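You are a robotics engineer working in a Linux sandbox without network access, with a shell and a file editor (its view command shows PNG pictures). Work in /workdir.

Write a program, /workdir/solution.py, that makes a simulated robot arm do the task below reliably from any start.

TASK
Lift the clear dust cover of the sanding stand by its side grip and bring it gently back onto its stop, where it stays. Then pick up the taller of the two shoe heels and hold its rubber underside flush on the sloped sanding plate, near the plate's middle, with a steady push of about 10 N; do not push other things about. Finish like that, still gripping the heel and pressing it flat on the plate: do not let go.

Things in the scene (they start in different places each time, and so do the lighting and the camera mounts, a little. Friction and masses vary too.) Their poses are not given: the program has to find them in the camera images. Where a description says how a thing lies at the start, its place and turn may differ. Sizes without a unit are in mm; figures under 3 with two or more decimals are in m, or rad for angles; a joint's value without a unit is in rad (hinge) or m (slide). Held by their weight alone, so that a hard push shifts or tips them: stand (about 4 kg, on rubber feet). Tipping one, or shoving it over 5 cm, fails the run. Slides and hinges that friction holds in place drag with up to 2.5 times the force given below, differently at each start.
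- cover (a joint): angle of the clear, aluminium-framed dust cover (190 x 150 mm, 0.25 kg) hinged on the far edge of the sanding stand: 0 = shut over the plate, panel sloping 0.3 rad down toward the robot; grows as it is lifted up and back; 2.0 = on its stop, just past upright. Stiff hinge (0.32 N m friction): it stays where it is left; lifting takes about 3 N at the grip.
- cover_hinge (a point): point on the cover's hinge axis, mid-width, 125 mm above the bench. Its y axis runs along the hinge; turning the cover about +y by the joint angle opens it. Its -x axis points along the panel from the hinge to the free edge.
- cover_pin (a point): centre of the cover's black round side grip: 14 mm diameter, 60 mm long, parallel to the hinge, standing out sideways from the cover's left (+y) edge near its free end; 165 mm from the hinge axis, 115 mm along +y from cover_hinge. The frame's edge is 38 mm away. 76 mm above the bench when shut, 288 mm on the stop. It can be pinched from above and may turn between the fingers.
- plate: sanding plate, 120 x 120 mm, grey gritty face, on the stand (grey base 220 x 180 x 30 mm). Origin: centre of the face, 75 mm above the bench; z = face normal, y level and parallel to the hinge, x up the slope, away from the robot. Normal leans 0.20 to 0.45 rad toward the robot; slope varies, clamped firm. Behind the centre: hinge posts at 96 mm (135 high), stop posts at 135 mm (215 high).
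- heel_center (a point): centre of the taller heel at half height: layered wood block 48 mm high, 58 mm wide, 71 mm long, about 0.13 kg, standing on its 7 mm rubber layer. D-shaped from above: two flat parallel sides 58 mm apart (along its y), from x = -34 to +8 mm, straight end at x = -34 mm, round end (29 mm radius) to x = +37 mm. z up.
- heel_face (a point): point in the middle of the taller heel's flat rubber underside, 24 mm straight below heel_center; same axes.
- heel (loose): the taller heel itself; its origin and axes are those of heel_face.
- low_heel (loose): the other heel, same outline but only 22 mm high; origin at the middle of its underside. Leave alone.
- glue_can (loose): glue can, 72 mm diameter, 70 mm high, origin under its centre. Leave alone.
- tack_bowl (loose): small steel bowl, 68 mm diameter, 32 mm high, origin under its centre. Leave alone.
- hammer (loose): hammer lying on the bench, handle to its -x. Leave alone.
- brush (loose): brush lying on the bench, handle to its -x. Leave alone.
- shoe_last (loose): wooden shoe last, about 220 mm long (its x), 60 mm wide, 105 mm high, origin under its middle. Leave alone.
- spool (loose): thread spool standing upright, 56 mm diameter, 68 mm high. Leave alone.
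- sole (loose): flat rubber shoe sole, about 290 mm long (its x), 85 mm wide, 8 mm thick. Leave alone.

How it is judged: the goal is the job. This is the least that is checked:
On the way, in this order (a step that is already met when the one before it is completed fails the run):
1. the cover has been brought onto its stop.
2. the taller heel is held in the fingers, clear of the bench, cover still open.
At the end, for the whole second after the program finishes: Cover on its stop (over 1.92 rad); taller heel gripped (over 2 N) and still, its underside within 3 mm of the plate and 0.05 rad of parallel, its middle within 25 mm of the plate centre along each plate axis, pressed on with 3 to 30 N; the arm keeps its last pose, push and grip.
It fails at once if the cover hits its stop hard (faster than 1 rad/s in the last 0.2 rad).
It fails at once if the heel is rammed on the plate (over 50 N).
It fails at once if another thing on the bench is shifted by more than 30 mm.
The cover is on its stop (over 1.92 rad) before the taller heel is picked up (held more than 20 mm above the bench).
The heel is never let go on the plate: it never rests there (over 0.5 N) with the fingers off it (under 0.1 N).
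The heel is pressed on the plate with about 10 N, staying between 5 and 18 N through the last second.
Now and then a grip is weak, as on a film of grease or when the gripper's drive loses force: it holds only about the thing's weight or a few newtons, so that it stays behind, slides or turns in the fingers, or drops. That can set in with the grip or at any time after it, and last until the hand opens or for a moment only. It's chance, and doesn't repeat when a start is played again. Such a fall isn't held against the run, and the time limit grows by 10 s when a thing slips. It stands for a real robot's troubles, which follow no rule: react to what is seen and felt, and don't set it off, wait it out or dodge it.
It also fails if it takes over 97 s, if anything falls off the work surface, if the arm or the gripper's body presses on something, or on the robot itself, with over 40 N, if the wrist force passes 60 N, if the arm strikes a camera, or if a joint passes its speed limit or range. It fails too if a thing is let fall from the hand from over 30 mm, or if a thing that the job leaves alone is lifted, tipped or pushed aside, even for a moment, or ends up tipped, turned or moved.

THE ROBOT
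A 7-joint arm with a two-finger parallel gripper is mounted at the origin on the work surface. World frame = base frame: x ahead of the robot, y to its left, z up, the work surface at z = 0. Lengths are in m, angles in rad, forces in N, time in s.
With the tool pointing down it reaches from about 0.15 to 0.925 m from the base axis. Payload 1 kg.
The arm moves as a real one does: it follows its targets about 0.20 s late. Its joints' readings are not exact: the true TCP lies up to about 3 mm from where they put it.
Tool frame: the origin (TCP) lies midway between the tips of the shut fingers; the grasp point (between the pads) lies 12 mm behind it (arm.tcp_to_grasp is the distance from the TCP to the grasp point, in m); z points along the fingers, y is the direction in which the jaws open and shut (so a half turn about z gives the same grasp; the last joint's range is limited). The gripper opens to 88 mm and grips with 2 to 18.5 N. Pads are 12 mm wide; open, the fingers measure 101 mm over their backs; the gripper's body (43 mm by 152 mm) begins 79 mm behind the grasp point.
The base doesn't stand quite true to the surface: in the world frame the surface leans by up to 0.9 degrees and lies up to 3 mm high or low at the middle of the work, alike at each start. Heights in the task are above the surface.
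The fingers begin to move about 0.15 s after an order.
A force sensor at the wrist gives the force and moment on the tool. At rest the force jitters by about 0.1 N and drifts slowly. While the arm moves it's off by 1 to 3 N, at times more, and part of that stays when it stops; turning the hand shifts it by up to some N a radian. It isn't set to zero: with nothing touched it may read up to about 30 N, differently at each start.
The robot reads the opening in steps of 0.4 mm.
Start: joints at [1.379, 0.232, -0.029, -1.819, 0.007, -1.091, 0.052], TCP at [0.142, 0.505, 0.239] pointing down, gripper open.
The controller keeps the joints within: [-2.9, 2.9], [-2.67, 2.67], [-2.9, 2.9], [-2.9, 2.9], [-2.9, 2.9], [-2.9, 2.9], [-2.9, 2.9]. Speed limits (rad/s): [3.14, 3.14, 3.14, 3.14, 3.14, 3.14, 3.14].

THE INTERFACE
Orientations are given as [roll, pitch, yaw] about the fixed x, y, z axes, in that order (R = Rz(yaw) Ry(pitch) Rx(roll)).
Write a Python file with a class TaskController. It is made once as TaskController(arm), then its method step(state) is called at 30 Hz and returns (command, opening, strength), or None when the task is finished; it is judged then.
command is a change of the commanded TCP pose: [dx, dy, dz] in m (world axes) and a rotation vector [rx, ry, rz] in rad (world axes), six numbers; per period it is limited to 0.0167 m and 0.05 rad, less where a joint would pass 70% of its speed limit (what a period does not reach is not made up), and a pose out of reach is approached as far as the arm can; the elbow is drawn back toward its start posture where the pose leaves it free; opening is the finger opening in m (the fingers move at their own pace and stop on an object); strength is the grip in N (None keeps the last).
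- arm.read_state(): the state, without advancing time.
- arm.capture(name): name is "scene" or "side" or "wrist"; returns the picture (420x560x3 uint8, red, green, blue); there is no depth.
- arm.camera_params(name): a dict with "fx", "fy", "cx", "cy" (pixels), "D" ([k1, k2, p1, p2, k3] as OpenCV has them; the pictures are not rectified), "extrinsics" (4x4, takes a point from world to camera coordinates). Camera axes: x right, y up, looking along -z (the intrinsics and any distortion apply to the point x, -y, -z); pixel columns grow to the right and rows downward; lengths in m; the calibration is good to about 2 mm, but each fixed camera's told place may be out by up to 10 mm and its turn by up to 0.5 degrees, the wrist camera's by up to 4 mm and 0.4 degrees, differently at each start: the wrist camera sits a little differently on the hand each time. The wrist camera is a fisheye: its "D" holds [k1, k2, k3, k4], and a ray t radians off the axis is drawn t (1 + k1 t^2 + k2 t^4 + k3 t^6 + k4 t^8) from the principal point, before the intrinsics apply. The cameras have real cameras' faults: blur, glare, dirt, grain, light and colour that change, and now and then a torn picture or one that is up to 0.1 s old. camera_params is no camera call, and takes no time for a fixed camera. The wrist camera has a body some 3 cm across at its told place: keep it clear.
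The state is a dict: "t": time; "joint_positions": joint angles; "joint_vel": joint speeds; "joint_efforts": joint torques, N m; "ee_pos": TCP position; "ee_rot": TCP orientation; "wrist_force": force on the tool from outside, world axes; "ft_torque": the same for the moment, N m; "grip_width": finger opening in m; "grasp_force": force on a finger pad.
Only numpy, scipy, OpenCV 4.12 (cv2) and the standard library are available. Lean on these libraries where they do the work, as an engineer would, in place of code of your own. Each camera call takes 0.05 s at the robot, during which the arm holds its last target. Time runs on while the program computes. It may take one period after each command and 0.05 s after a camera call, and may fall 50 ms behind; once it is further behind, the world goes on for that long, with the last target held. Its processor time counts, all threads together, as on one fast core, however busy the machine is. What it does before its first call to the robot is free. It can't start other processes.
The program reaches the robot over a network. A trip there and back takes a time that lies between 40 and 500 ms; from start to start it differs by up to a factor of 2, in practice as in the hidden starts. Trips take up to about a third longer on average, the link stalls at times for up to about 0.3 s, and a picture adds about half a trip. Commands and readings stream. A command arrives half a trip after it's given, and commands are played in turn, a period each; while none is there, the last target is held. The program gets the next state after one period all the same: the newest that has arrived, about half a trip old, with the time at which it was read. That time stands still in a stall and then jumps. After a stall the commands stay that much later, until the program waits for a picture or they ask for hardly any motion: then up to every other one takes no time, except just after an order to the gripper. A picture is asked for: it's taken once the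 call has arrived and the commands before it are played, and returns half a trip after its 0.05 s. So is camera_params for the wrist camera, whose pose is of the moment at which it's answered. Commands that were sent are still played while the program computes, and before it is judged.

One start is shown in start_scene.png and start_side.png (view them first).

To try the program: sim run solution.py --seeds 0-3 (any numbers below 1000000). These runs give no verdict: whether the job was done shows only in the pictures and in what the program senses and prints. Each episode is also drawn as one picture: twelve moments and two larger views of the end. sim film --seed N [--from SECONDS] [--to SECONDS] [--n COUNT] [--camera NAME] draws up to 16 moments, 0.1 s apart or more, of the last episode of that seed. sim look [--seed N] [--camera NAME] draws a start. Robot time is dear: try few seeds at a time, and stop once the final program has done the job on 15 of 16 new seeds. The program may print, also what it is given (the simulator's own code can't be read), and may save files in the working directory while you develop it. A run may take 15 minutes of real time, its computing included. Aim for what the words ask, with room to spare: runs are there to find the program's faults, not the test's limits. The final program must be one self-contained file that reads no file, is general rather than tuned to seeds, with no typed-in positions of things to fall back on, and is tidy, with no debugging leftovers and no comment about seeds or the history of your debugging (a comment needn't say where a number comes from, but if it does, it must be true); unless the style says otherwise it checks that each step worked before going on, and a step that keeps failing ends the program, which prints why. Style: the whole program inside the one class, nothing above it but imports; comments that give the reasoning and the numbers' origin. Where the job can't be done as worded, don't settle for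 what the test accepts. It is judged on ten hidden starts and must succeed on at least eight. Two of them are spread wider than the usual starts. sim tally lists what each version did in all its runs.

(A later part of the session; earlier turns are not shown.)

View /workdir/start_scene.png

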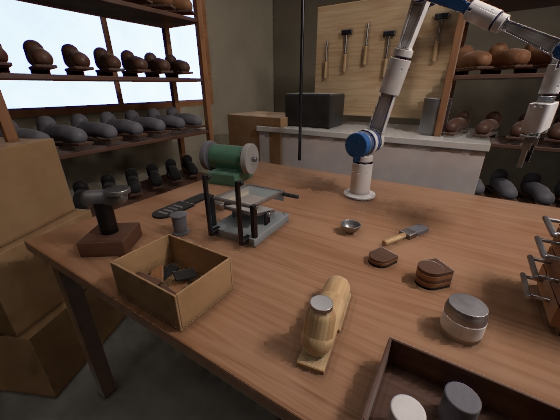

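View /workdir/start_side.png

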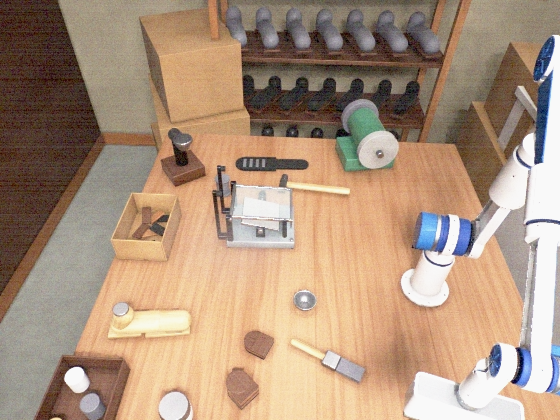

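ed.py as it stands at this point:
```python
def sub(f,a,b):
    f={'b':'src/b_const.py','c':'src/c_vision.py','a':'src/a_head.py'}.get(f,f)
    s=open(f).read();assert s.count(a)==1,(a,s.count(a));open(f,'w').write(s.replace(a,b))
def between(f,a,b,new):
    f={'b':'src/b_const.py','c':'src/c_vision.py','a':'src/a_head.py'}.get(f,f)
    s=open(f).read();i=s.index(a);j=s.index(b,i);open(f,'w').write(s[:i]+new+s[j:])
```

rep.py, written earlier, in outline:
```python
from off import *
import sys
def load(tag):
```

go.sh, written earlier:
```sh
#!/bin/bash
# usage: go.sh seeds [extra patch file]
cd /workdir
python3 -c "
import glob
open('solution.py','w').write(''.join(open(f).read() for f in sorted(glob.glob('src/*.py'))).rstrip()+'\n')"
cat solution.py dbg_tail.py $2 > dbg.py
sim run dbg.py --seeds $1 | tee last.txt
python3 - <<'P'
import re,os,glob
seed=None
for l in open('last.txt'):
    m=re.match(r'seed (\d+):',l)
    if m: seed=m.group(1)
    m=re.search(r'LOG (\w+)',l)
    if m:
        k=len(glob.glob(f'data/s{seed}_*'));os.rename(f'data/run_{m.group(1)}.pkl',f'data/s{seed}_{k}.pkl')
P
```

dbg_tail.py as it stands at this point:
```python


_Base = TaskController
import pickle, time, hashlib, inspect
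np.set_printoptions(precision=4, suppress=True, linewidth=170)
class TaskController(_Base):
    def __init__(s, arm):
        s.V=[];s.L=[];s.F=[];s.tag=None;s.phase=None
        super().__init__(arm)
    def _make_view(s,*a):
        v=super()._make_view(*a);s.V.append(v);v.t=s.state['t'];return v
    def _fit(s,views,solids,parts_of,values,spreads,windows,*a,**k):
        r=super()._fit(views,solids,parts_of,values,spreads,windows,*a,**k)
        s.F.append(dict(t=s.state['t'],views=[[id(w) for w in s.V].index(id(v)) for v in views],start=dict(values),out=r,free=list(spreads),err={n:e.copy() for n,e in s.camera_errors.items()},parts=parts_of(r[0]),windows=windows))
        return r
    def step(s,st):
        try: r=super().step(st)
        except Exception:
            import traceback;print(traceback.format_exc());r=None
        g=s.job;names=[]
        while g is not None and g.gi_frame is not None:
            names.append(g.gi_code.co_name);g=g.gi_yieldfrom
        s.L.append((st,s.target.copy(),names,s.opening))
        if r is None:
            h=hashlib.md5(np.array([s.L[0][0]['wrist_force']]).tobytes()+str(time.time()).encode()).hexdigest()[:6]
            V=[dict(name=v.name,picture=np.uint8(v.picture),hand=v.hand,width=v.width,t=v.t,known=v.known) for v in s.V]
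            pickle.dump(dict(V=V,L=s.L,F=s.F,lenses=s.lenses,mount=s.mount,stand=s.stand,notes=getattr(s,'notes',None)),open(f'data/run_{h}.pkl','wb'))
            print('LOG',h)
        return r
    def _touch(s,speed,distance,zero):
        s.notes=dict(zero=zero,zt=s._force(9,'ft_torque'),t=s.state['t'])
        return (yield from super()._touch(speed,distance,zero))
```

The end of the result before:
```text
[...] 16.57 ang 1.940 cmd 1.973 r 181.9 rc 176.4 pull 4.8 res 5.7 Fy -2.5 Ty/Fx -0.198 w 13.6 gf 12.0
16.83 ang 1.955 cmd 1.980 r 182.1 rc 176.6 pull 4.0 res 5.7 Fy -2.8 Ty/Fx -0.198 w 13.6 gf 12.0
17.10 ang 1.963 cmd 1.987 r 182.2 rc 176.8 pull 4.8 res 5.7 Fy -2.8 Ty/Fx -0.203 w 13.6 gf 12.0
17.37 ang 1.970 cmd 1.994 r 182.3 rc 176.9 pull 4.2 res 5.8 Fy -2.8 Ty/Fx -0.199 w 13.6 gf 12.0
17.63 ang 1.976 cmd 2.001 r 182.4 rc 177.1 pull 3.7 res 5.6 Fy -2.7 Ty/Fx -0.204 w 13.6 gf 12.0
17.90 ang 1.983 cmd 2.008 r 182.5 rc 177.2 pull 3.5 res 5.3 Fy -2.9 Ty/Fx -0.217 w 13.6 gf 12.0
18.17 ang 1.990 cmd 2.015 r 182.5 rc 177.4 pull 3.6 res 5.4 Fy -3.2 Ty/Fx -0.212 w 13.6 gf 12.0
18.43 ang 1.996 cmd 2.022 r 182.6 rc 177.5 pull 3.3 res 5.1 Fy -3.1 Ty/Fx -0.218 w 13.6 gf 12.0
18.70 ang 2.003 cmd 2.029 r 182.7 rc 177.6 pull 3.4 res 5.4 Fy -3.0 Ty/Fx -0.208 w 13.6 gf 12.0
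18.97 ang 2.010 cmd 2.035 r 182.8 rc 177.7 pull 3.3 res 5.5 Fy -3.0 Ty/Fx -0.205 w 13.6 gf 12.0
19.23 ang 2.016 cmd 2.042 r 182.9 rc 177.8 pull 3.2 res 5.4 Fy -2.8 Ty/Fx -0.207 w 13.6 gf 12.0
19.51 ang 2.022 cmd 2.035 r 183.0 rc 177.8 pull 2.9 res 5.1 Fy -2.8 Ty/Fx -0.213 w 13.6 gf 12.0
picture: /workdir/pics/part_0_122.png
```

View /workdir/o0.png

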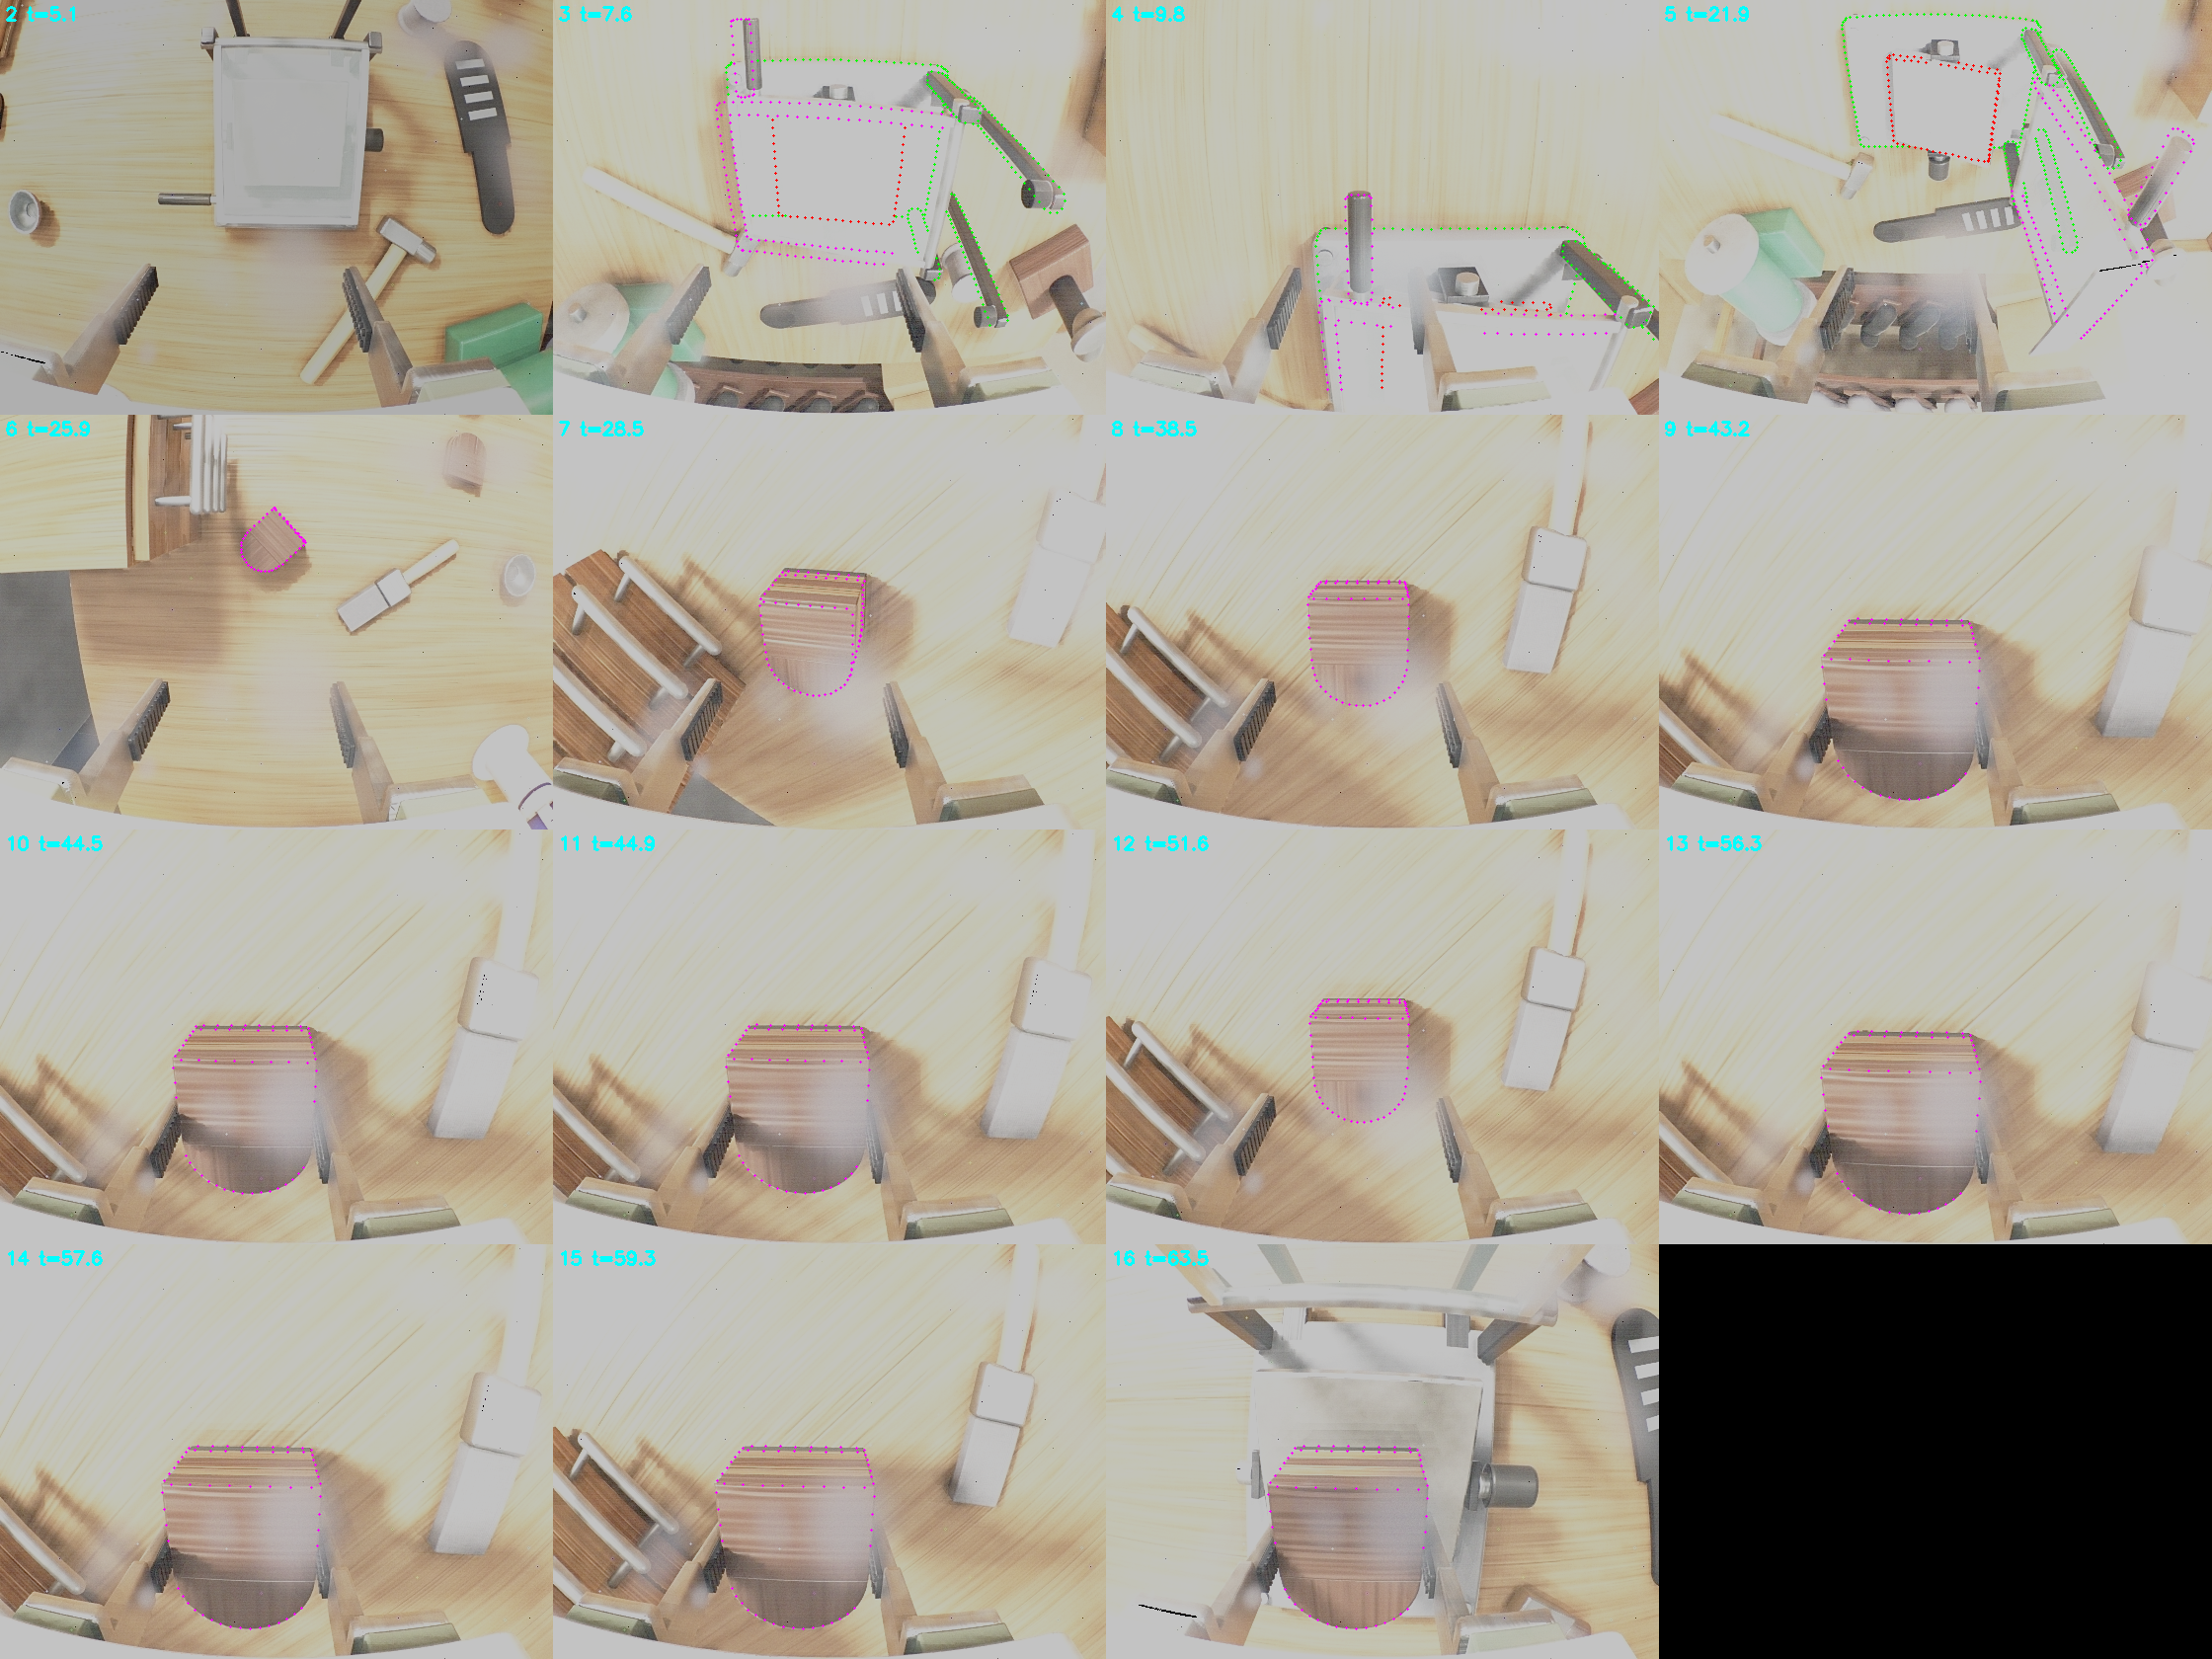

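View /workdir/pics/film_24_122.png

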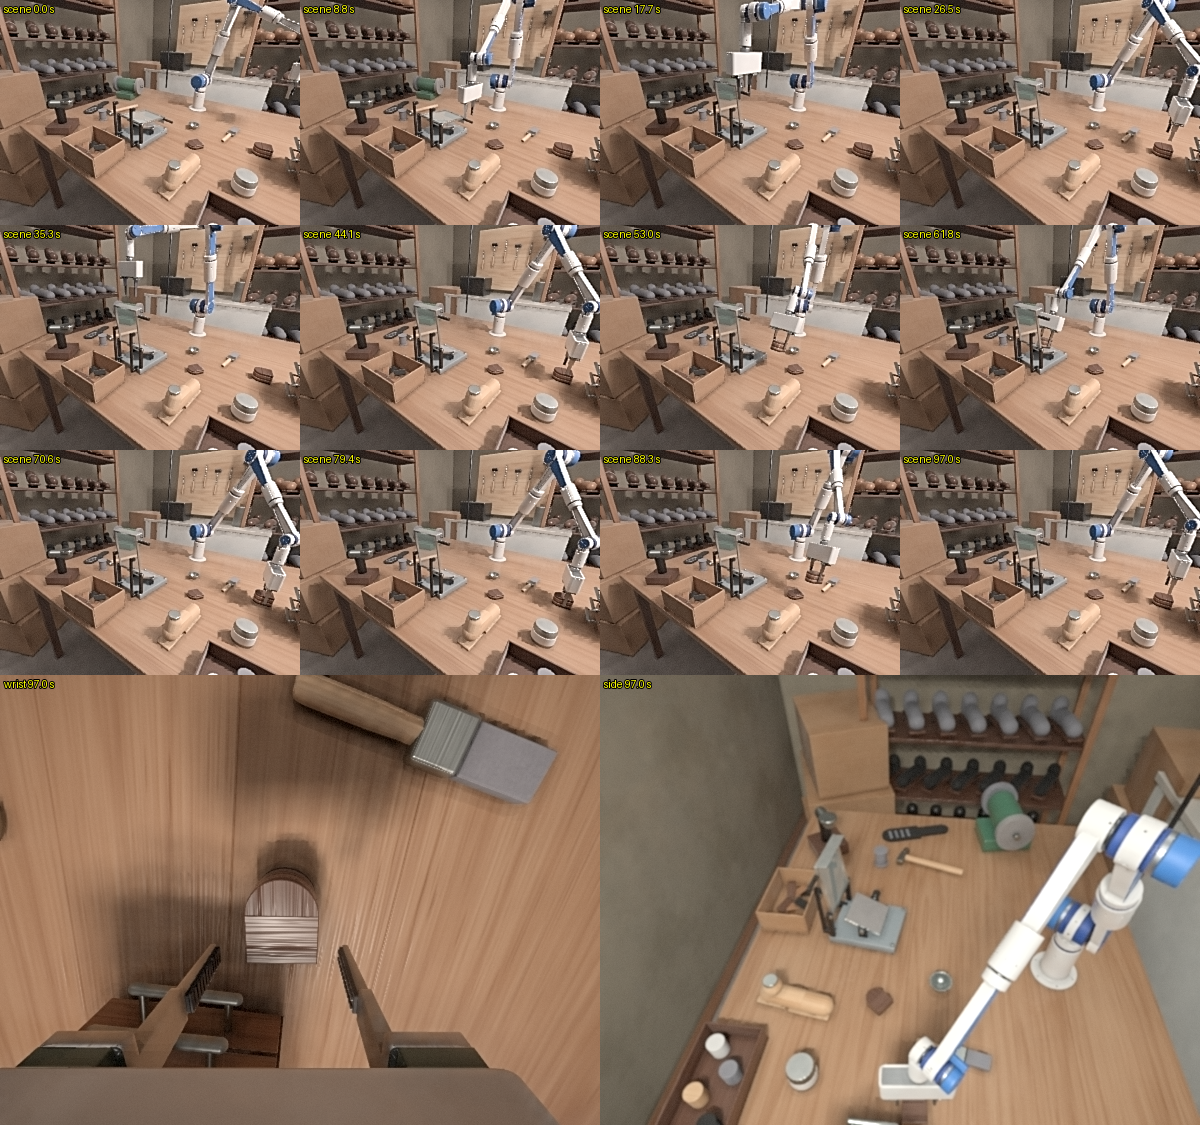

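```bash
cd /workdir; python3 - <<'E'
from ed import *
sub('dbg_tail.py',"        if r is None:\n","        if st['t']>getattr(s,'LIMIT',104): r=None\n        if r is None or (st['t']>94.5 and not hasattr(s,'early')):\n            s.early=1\n")
E
cat > patch_lim.py <<'E'
    LIMIT=64
E
./go.sh 122 patch_lim.py; python3 summ.py s122_0; python3 rep.py s122_0 | grep -v heel=
```

View /workdir/o0.png

```text
seed 122: ran (67.11 s, 3.61 s of it while the program computed)
  peaks (forces smoothed over 0.04 s; joint_speed as a share of its limit): {'wrist_N': 9.27, 'joint_speed': 0.52}
  printed:
    Trying again: the plate was not felt.
    LOG e627bd
seed 122 drawn, picture: /workdir/pics/film_25_122.png
1 run
s122_0 T=65.7 stand [ 0.5969 -0.1057 -0.0039 -0.1173  0.0001  0.0071  0.3954  2.0084]
   fits a0.161 s0.401 0.53/0.72/0.36 | a0.159 s0.399 0.57/0.70/0.34 | a2.008 s0.395 0.59/0.67/0.42 | mount [ 0.4  1.9  1.4 -3.2  0.7 11.9]
   heel h22z1(0.523,0.177):0.72 h48z-0(0.394,0.432):0.51 h48z-0(0.393,0.452):0.56 h48z1(0.395,0.442):0.38 h48z-2(0.394,0.442):0.37 h22z-0(0.341,0.253):0.39 h22z-0(0.370,0.242):0.37 h48z-0(0.394,0.450):0.76 h48z-4(0.392,0.452):0.74 [x3.5 z27.2 p-0.29]:0.65 [x3.5 z27.3 p-0.29]:0.67 [x3.5 z27.2 p-0.29]:0.67 [x2.3 z30.7 p-0.29]:0.64 [x3.4 z27.2 p-0.30]:0.69 h48z-5(0.393,0.452):0.49 h48z1(0.400,0.443):0.42 h22z-2(0.391,0.453):0.47
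   swing max 8.7 stop 9.0 end cmd angle 1.998
0.1 _find_stand/_travel | 7.1 _open_cover/_travel | 11.2 _open_cover/_grip | 11.9 _open_cover/_swing_cover | 17.4 _open_cover/_release | 17.9 _open_cover/_travel | 19.7 _find_heel/_travel | 23.6 _find_heel/_look_at_heel/_travel | 26.7 _find_heel/_travel | 29.8 _find_heel/_look_at_heel/_travel | 32.3 _pick_heel/_straddle/_travel | 36.5 _pick_heel/_grip | 37.1 _pick_heel/_travel | 40.3 _carry_to_plate/_travel | 44.0 _press/_travel | 45.3 _press/_wait | 45.7 _press/_touch/_touch | 52.0 _start_over/_travel | 56.3 _start_over/_set_down/_travel | 58.3 _start_over/_set_down/_touch/_touch | 62.1 _start_over/_release | 62.5 _start_over/_travel | 63.3 _start_over/_look_at_heel/_travel | 63.8 _start_over/_find_heel/_travel
0.1 [0, 1] x=0.5901 y=-0.1112 yaw=-0.1178 angle=0.1597 | stand=0.8054 cover=0.6879 plate=0.4638 
0.1 [0, 1] x=0.5900 y=-0.1113 yaw=-0.1179 angle=0.1610 | stand=0.8050 cover=0.6886 plate=0.4635 
0.1 [0, 1] x=0.5910 y=-0.1100 yaw=-0.1188 angle=0.2137 | stand=0.7968 cover=0.5652 plate=0.4749 
7.4 [2, 3] x=0.5968 y=-0.1057 z=-0.0032 lean_x=0.0013 lean_y=0.0043 yaw=-0.1276 angle=0.1605 slope=0.4014 | stand=0.5297 cover=0.7195 plate=0.3625 [-0.0011 -0.0003  0.0011  0.0018 -0.0013 -0.0004]
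9.6 [2, 3, 4] x=0.5969 y=-0.1064 z=-0.0051 lean_x=-0.0031 lean_y=0.0065 yaw=-0.1181 angle=0.1593 slope=0.3987 | stand=0.5747 cover=0.7042 plate=0.3373 [ 0.0006  0.0016  0.0003 -0.0018  0.0005  0.0106]
19.9 [2, 3, 4, 5] x=0.5969 y=-0.1057 z=-0.0039 lean_x=0.0001 lean_y=0.0071 yaw=-0.1173 angle=2.0084 slope=0.3954 | stand=0.5922 cover=0.6688 plate=0.4216 [ 0.0004  0.0019  0.0014 -0.0032  0.0007  0.0119]
```

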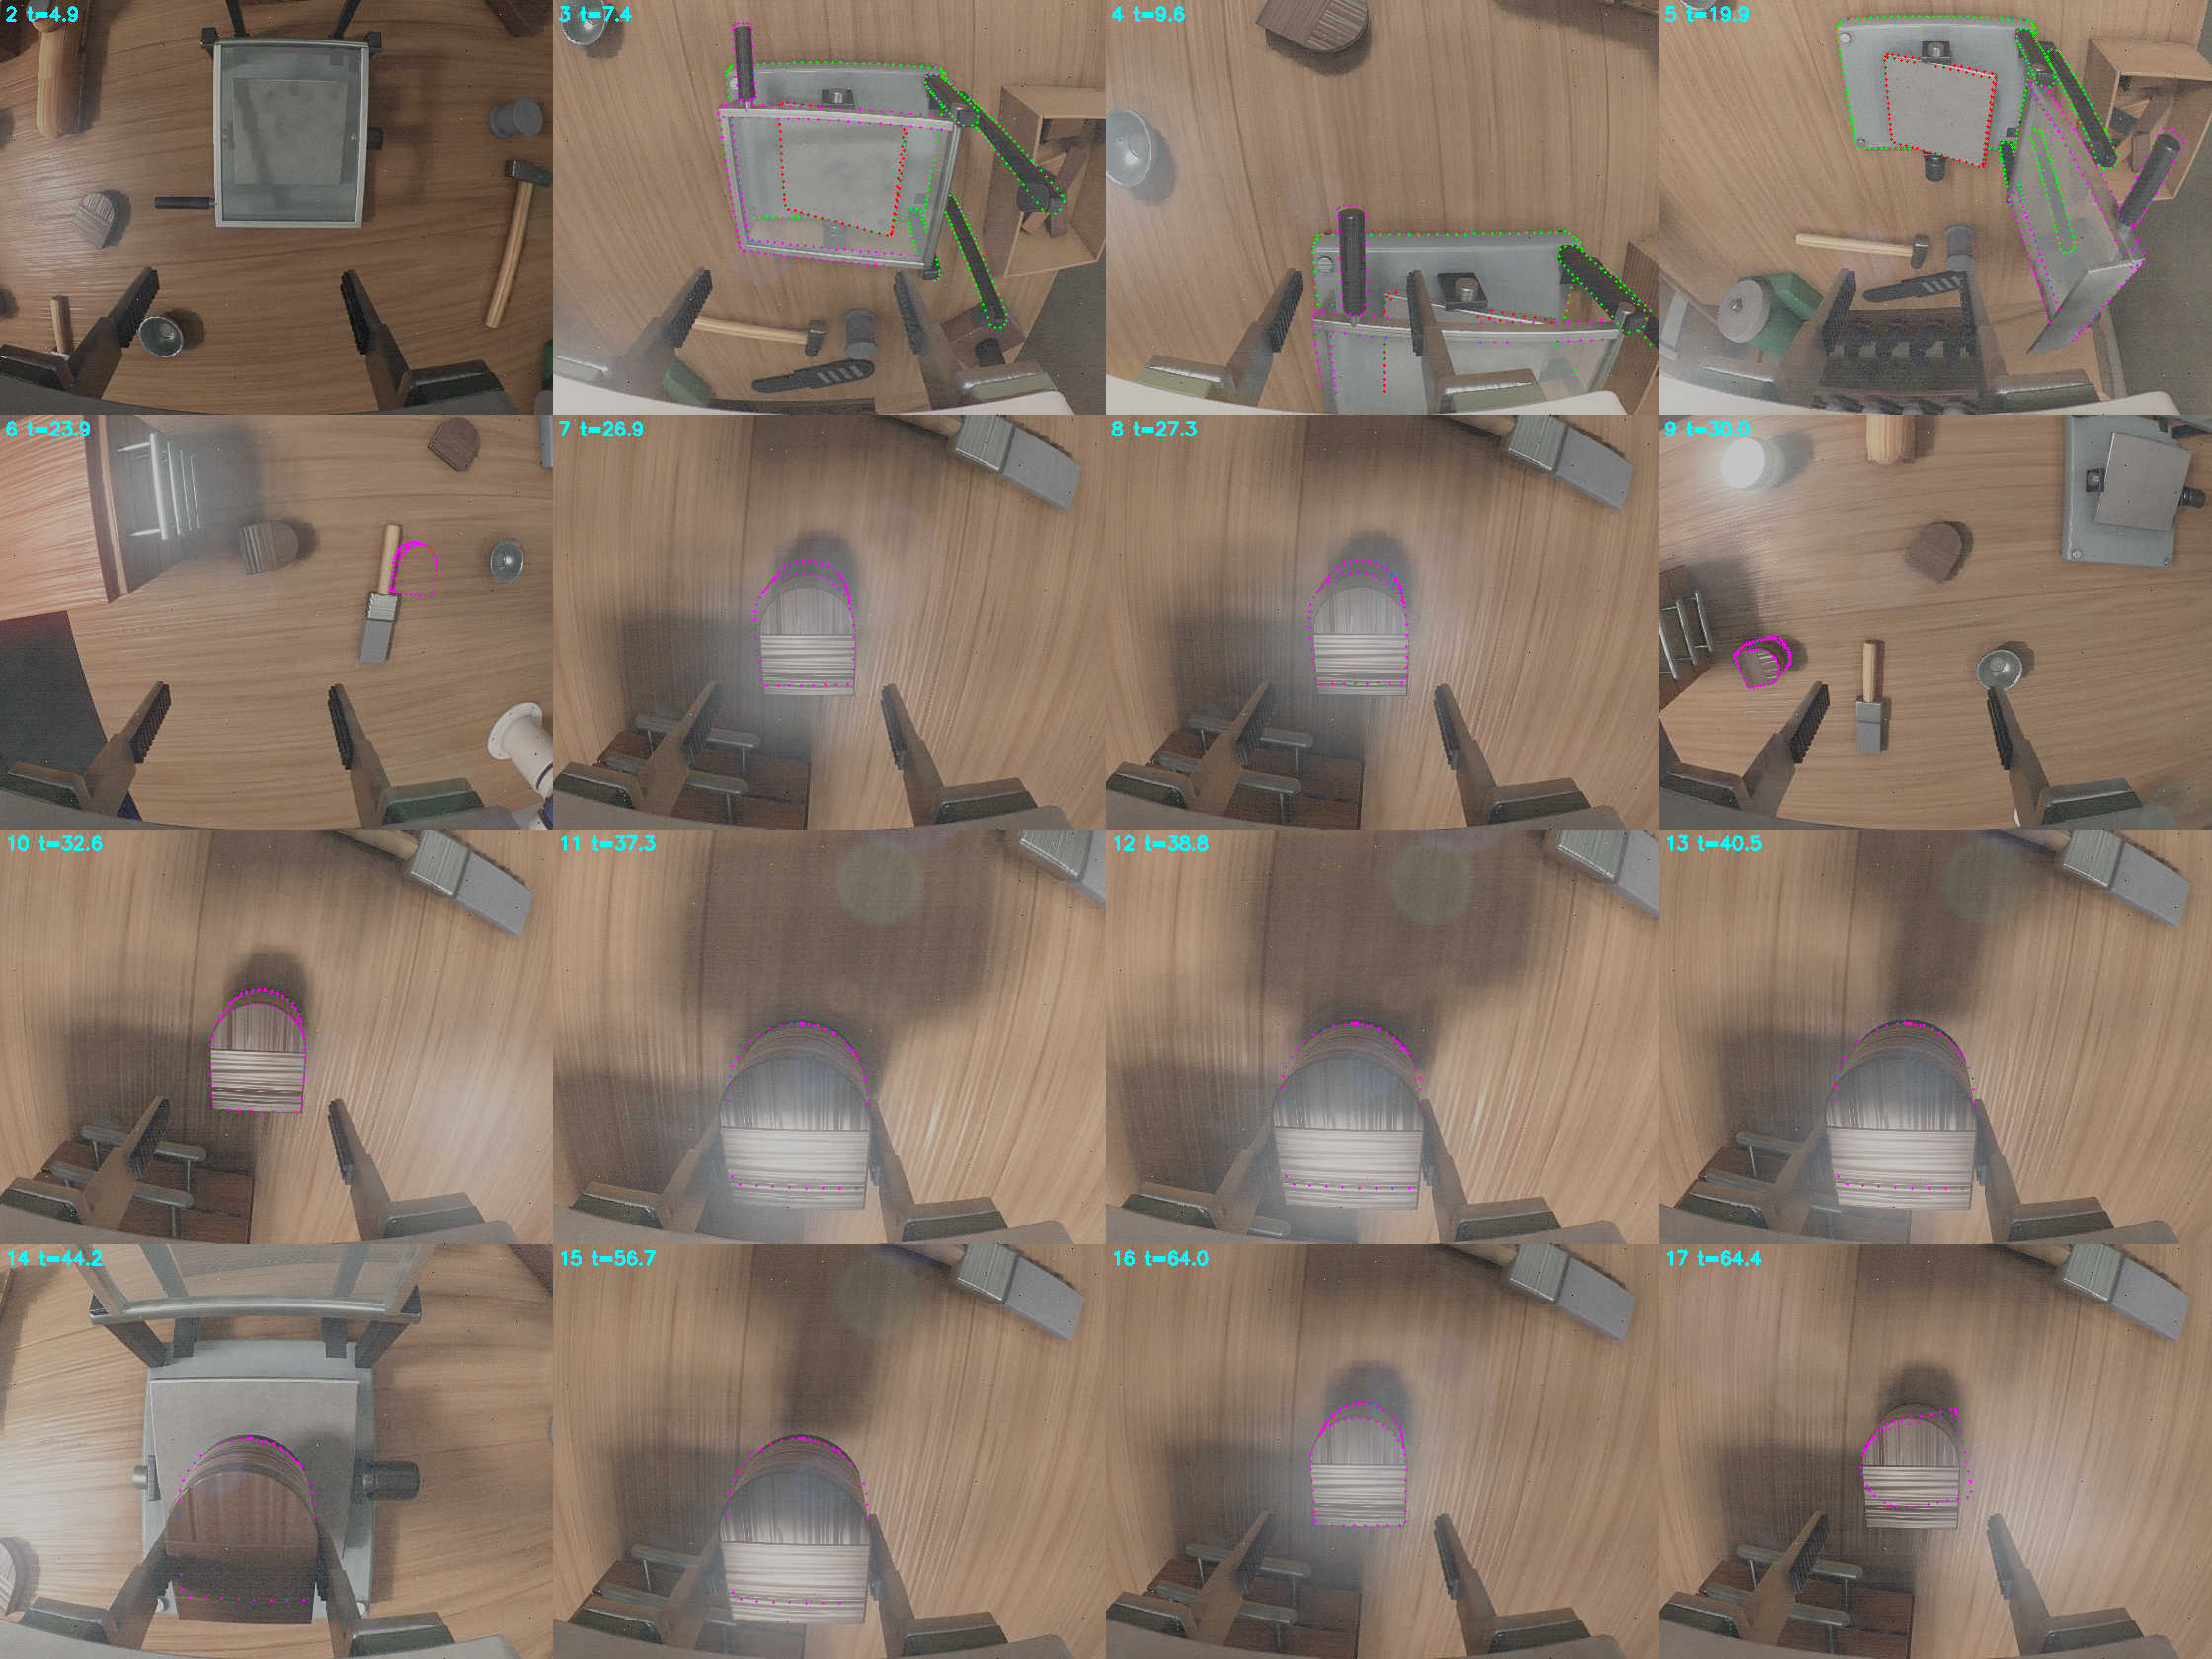

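```bash
cd /workdir; python3 - <<'E'
from rep import *
c,V,d=load('s3_1');f=[f for f in d['F'] if 'lean_x' in f['free']][-1];c.camera_errors=f['err'];v=f['out'][0]
crop={2:(130,0,450,260),3:(150,20,530,310),4:(180,180,560,400),5:(170,0,550,330)}
ims=[]
for i,(a,b,e,g) in crop.items():
    im=draw(c,V[i],c.solids,c._stand_parts({**v,**V[i].known}),3,.004)[b*3:g*3,a*3:e*3];o=np.zeros((990,1140,3),'uint8');o[:im.shape[0],:im.shape[1]]=im;ims.append(o)
cv2.imwrite('o0.png',mont(ims,2))
E
```

View /workdir/o0.png

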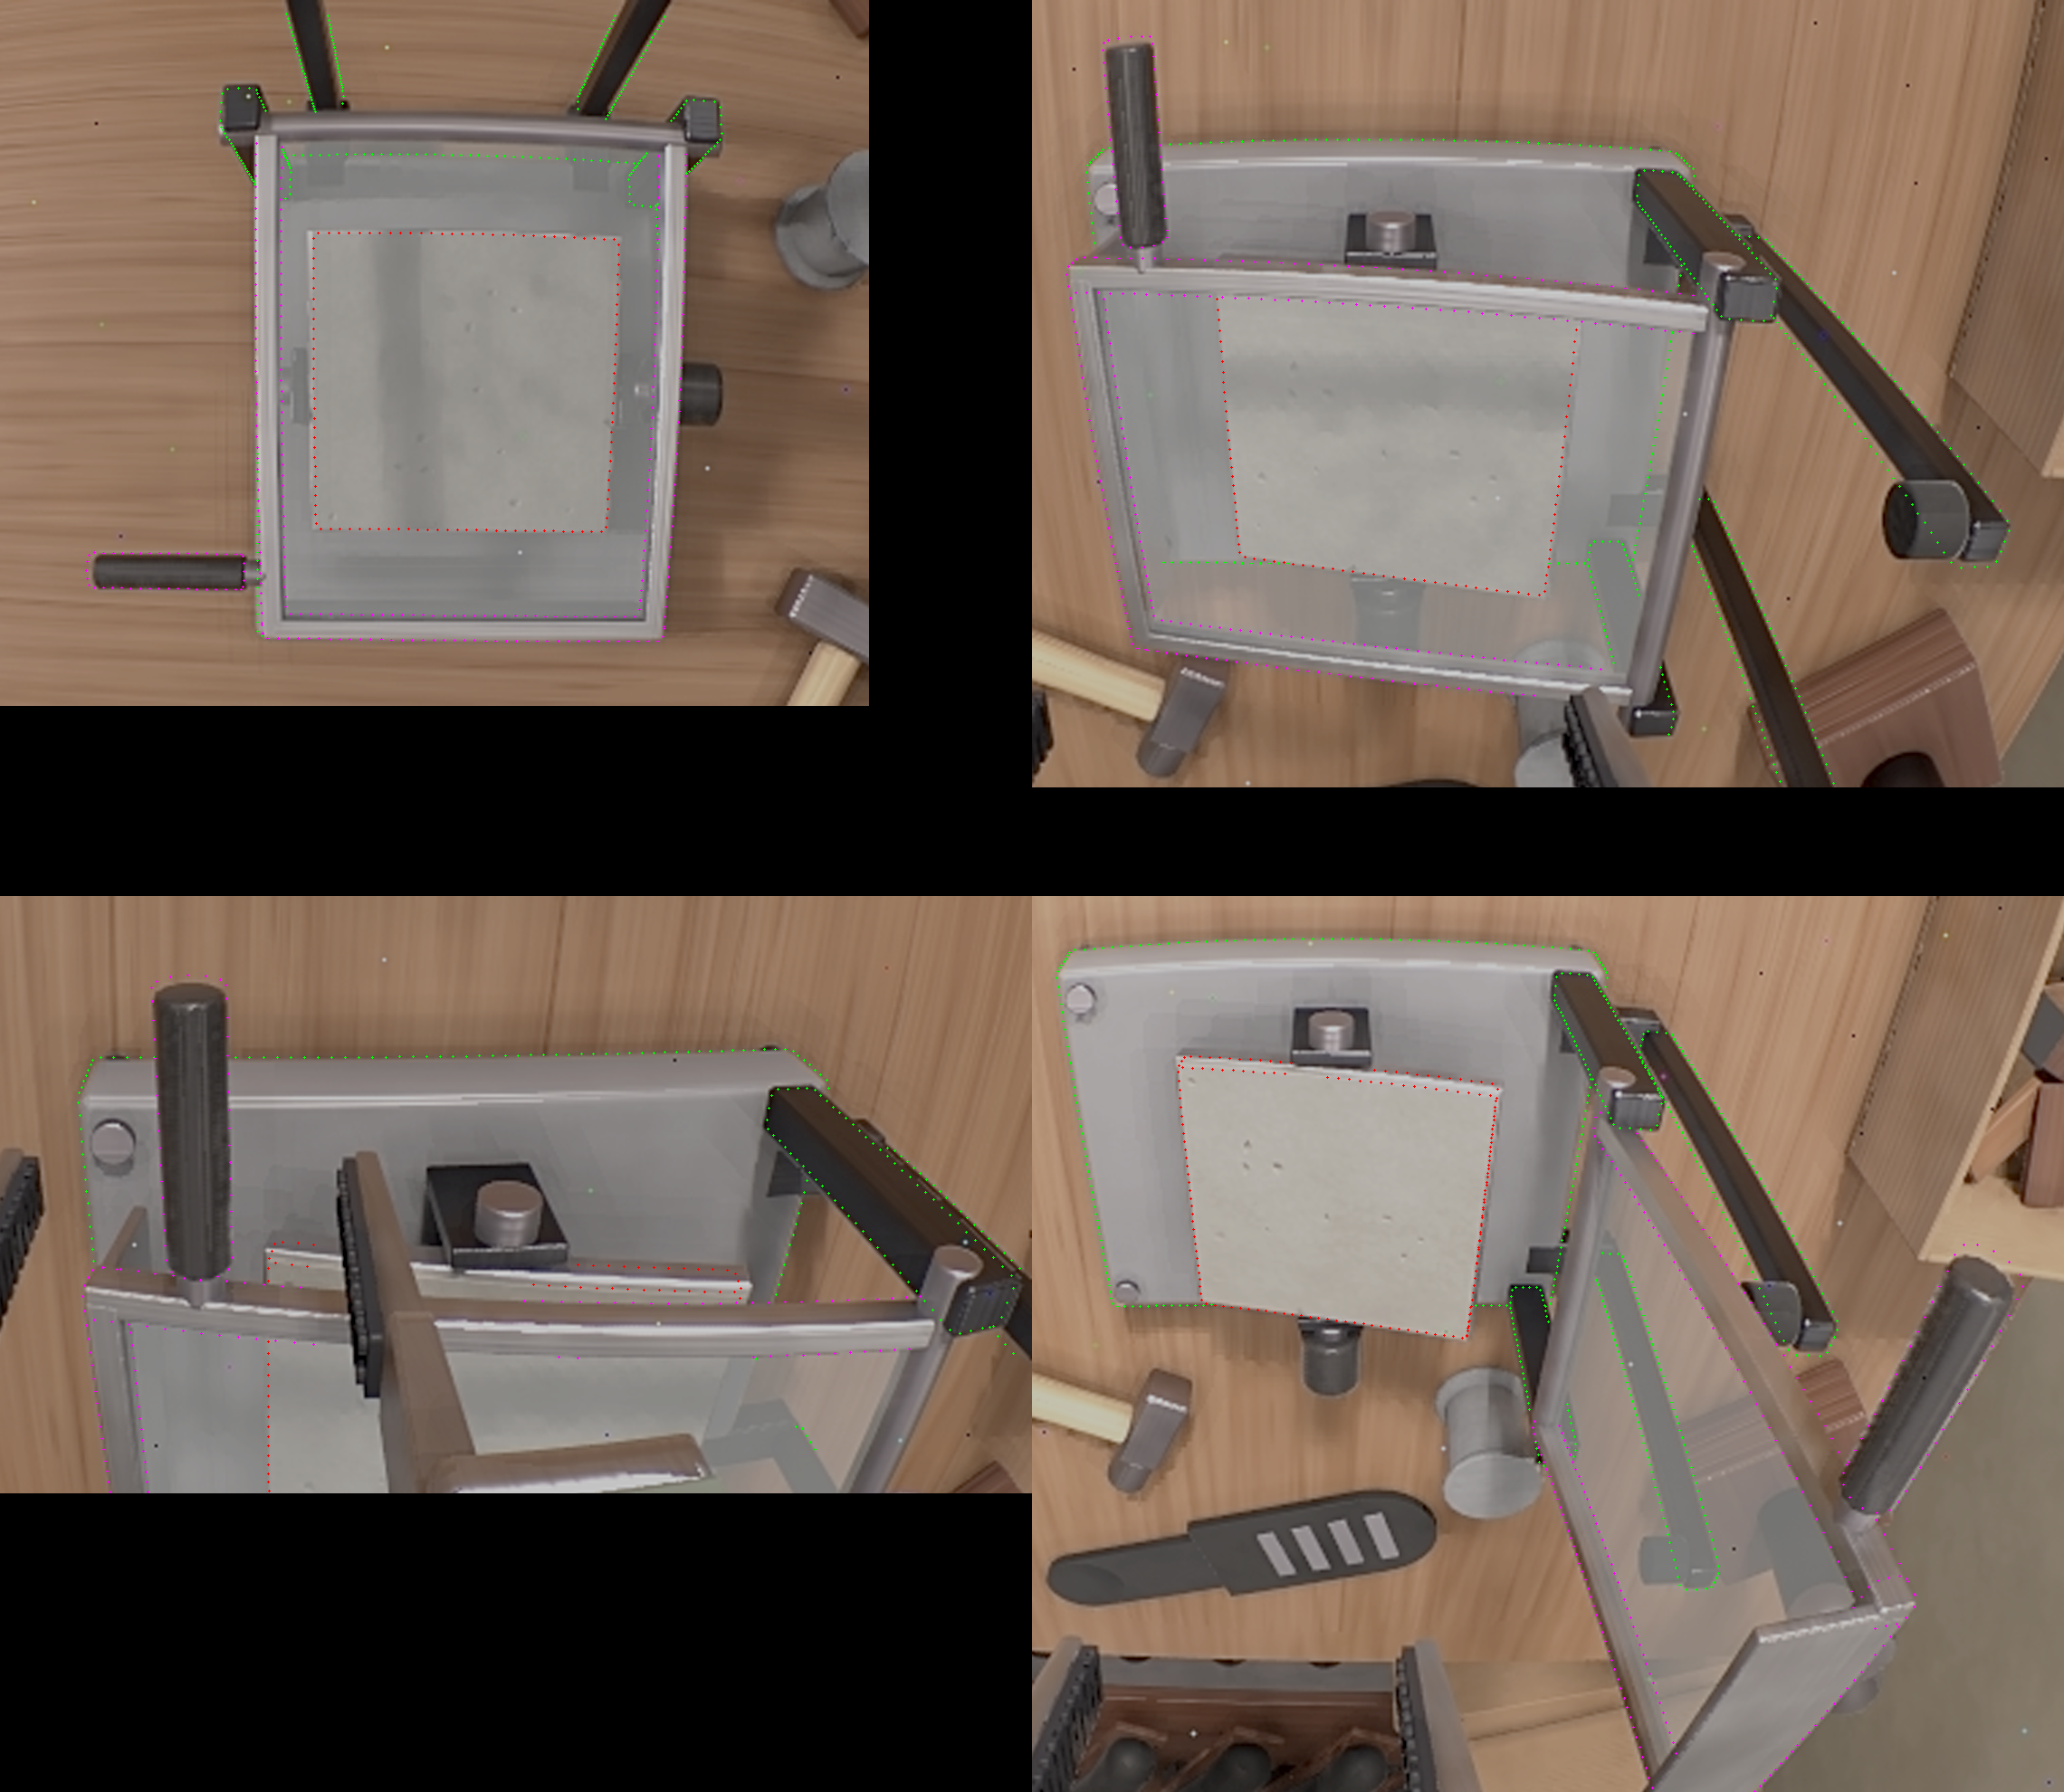

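```bash
cd /workdir; cat > shape.py <<'E'
from rep import *
P=dict(bx=110,by=90,bz0=2,bz1=29,pl=60,pt=10,pr=7,p0=85,p1=144,fL=190,fw=7,fy=77,fz0=-5,fz1=4,hx0=89,hx1=103,hy0=77,hy1=89,hz=135,sx0=130,sx1=140,sy0=55,sy1=65,sz=215,vx=15,vy0=62,vy1=70,vz=78,kr=12,k0=80,k1=106,kz=66,br=9,bx0=116,bz=206,lip=32,hinge=90)
def solids(P):
    p={k:v/1000 for k,v in P.items()};c=TC;p=type('o',(),p)
    Y=lambda x,z:c._pose((x,0,z),(-np.pi/2,0,0))
    S=[c._box("stand",(-p.bx,p.bx),(-p.by,p.by),(p.bz0,p.bz1)),c._box("plate",(-p.pl,p.pl),(-p.pl,p.pl),(-p.pt,0),rim=True),
       c._prism("cover",c._circle(p.pr,12),p.p0,p.p1,Y(-.165,0),dark=True,weight=2.),c._box("cover",(-p.fL,-p.fL+p.fw),(-p.fy,p.fy),(p.fz0,p.fz1)),
       c._box("cover",(-.19,-.187),(-.075,.075),(-p.lip,-.005),weight=0),c._box("cover",(-.005,.005),(-.09,.09),(-.005,.005),weight=0),
       c._prism("stand",c._circle(p.kr,12),-p.k1,-p.k0,Y(0,p.kz),dark=True)]
    for s in(-1,1):
        S+=[c._box("cover",(-p.fL,0),(s*(p.fy-p.fw),s*p.fy),(p.fz0,p.fz1)),c._box("stand",(p.hx0,p.hx1),(s*p.hy0,s*p.hy1),(.03,p.hz),dark=True),
            c._box("stand",(p.sx0,p.sx1),(s*p.sy0,s*p.sy1),(.03,p.sz),dark=True),c._box("stand",(-p.vx,p.vx),(s*p.vy0,s*p.vy1),(.03,p.vz),dark=True),
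            c._prism("stand",c._circle(p.br,12),p.bx0,.13,c._pose((0,s*.06,p.bz),(0,np.pi/2,0)),dark=True)]
    return S
D=[]
for tag in ['s1_1','s2_0','s3_1','s168_0','s122_0']:
    c,V,d=load(tag);f=[f for f in d['F'] if 'lean_x' in f['free']][-1];c.camera_errors=dict(f['err']);D.append([c,[V[i] for i in f['views']],f['out'][0]])
def score(P):
    S=solids(P);tot=0;n=0;TC.HINGE[0]=P['hinge']/1000
    for c,V,v in D:
        for w in V:
            e=c._visible_edges(w,S,c._stand_parts({**v,**w.known}),.006);off=np.arange(-4,5.);pr=c._edge_profiles(w,e,off)
            pr=(pr/(1-pr+1e-6))**(1/3);pr=pr/(pr.max(1,keepdims=True)+1)
            tot+=np.sum((pr[:,4]-.5)*e.weight);n+=1
    return tot/n
sp=dict(x=0.02,y=0.02,z=0.003,lean_x=0.008,lean_y=0.008,yaw=0.1,angle=0.2,slope=0.15)
for it in range(3):
    b=score(P)
    for k in P:
        if k in('pl',): continue
        for dv in(1,-1):
            moved=False
            while True:
                Q={**P,k:P[k]+dv*(.5 if it or k=='pr' else 1)};s=score(Q)
                if s>b+.03: P,b,moved=Q,s,True
                else: break
            if moved: break
    S=solids(P);TC.HINGE[0]=P['hinge']/1000
    for r in D:
        c,V,v=r;a0=V[0].known['angle']
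        for w in V[:3]: w.known={}
        v2,q=c._fit(V[:3],S,c._stand_parts,{**v,'angle':a0,'z':0,'lean_x':0,'lean_y':0},sp,(2,1,1),calibrate=True)
        for w in V[:3]: w.known={'angle':v2['angle']}
        r[2],q=c._fit(V,S,c._stand_parts,{**v2,'angle':2.0,'z':0,'lean_x':0,'lean_y':0},sp,(3,2,1,1),calibrate=True);print(fmt(r[2]),fmt(q),c.camera_errors['wrist'])
    print(b,P,flush=True)
E
time python3 shape.py
```

```text
x=0.5921 y=-0.0333 z=-0.0030 yaw=0.1802 lean_x=0.0033 lean_y=0.0070 slope=0.2776 angle=2.0067 stand=0.7069 plate=0.6155 cover=0.7704 [ 0.0034  0.0023 -0.0014  0.0011  0.0008  0.0061]
x=0.4502 y=-0.2968 z=-0.0032 yaw=-0.1631 lean_x=0.0054 lean_y=0.0065 slope=0.3340 angle=2.0065 stand=0.7199 plate=0.5735 cover=0.7760 [ 0.0008  0.0035 -0.0003  0.0006  0.0052  0.0118]
x=0.5315 y=-0.2778 z=-0.0026 yaw=0.0309 lean_x=0.0025 lean_y=0.0104 slope=0.2224 angle=2.0046 stand=0.7765 plate=0.6049 cover=0.7871 [ 0.0009  0.0013 -0.0023  0.0006  0.0026  0.0068]
x=0.5061 y=-0.1799 z=-0.0028 yaw=0.1206 lean_x=0.0032 lean_y=0.0108 slope=0.3460 angle=2.0036 stand=0.6588 plate=0.6233 cover=0.7674 [-0.0007  0.0013 -0.001  -0.0019  0.0076  0.0101]
x=0.5969 y=-0.1055 z=-0.0045 yaw=-0.1185 lean_x=0.0065 lean_y=0.0079 slope=0.4075 angle=2.0053 stand=0.6974 plate=0.4317 cover=0.7570 [ 0.0011  0.0016  0.0003 -0.0011  0.0018  0.0096]
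45.38597679066812 {'bx': 109, 'by': 90, 'bz0': 2, 'bz1': 29, 'pl': 60, 'pt': 8, 'pr': 6.5, 'p0': 85, 'p1': 143, 'fL': 190, 'fw': 6, 'fy': 77, 'fz0': -6, 'fz1': 5, 'hx0': 88, 'hx1': 105, 'hy0': 77, 'hy1': 89, 'hz': 135, 'sx0': 131, 'sx1': 141, 'sy0': 55, 'sy1': 65, 'sz': 214, 'vx': 14, 'vy0': 65, 'vy1': 69, 'vz': 78, 'kr': 13, 'k0': 80, 'k1': 105, 'kz': 66, 'br': 9, 'bx0': 116, 'bz': 205, 'lip': 32, 'hinge': 90}
x=0.5920 y=-0.0333 z=-0.0028 yaw=0.1803 lean_x=0.0037 lean_y=0.0072 slope=0.2788 angle=2.0058 stand=0.7176 plate=0.6221 cover=0.7894 [ 0.0036  0.0025 -0.0011  0.0005  0.0015  0.0058]
x=0.4502 y=-0.2967 z=-0.0030 yaw=-0.1631 lean_x=0.0059 lean_y=0.0063 slope=0.3331 angle=2.0059 stand=0.7305 plate=0.5718 cover=0.7886 [ 0.0009  0.0037 -0.0001  0.0002  0.0057  0.0116]
x=0.5316 y=-0.2777 z=-0.0024 yaw=0.0315 lean_x=0.0032 lean_y=0.0100 slope=0.2211 angle=2.0046 stand=0.7878 plate=0.6067 cover=0.8061 [ 0.001   0.0014 -0.0022  0.0002  0.0028  0.0068]
x=0.5061 y=-0.1799 z=-0.0026 yaw=0.1214 lean_x=0.0042 lean_y=0.0105 slope=0.3444 angle=2.0034 stand=0.6616 plate=0.6196 cover=0.7818 [-0.0008  0.0013 -0.0007 -0.0021  0.0075  0.0102]
x=0.5969 y=-0.1054 z=-0.0044 yaw=-0.1188 lean_x=0.0074 lean_y=0.0077 slope=0.4053 angle=2.0045 stand=0.7091 plate=0.4335 cover=0.7754 [ 0.0014  0.0018  0.0004 -0.0015  0.0026  0.0093]
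55.39871900174637 {'bx': 109, 'by': 90, 'bz0': 2, 'bz1': 29, 'pl': 60, 'pt': 7.5, 'pr': 6.5, 'p0': 84.5, 'p1': 143, 'fL': 190, 'fw': 5.5, 'fy': 77, 'fz0': -5.5, 'fz1': 5, 'hx0': 88, 'hx1': 104.5, 'hy0': 76.5, 'hy1': 88.5, 'hz': 134.5, 'sx0': 131, 'sx1': 141, 'sy0': 55.5, 'sy1': 65.5, 'sz': 214, 'vx': 14.5, 'vy0': 65, 'vy1': 69, 'vz': 77.5, 'kr': 13, 'k0': 80, 'k1': 105, 'kz': 66, 'br': 8.5, 'bx0': 115.5, 'bz': 204.5, 'lip': 32, 'hinge': 90}
x=0.5919 y=-0.0333 z=-0.0026 yaw=0.1804 lean_x=0.0035 lean_y=0.0078 slope=0.2776 angle=2.0050 stand=0.7205 plate=0.6172 cover=0.7903 [ 0.0037  0.0026 -0.001   0.0002  0.002   0.0058]
x=0.4502 y=-0.2966 z=-0.0029 yaw=-0.1631 lean_x=0.0059 lean_y=0.0070 slope=0.3336 angle=2.0049 stand=0.7327 plate=0.5770 cover=0.7893 [ 0.0011  0.0037  0.     -0.0001  0.0062  0.0115]
x=0.5316 y=-0.2777 z=-0.0023 yaw=0.0318 lean_x=0.0033 lean_y=0.0104 slope=0.2209 angle=2.0038 stand=0.7928 plate=0.6101 cover=0.8080 [ 0.0011  0.0014 -0.0021  0.0001  0.0031  0.0068]
x=0.5061 y=-0.1798 z=-0.0025 yaw=0.1215 lean_x=0.0043 lean_y=0.0112 slope=0.3455 angle=2.0024 stand=0.6613 plate=0.6232 cover=0.7818 [-0.0007  0.0013 -0.0007 -0.0022  0.0079  0.0101]
x=0.5969 y=-0.1054 z=-0.0043 yaw=-0.1189 lean_x=0.0074 lean_y=0.0085 slope=0.4063 angle=2.0034 stand=0.7126 plate=0.4375 cover=0.7757 [ 0.0015  0.0018  0.0005 -0.0017  0.0031  0.0092]
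56.94646230028521 {'bx': 109, 'by': 90, 'bz0': 2, 'bz1': 29, 'pl': 60, 'pt': 8.0, 'pr': 6.5, 'p0': 84.5, 'p1': 143, 'fL': 190, 'fw': 5.5, 'fy': 77, 'fz0': -5.5, 'fz1': 5, 'hx0': 88, 'hx1': 104.5, 'hy0': 76.5, 'hy1': 88.5, 'hz': 134.5, 'sx0': 130.5, 'sx1': 141, 'sy0': 56.0, 'sy1': 65.5, 'sz': 214, 'vx': 14.5, 'vy0': 65, 'vy1': 69, 'vz': 77.0, 'kr': 13, 'k0': 80, 'k1': 105, 'kz': 66, 'br': 8.5, 'bx0': 115.5, 'bz': 204.5, 'lip': 32, 'hinge': 90}

real	0m58.537s
user	0m58.715s
sys	0m0.269s
```

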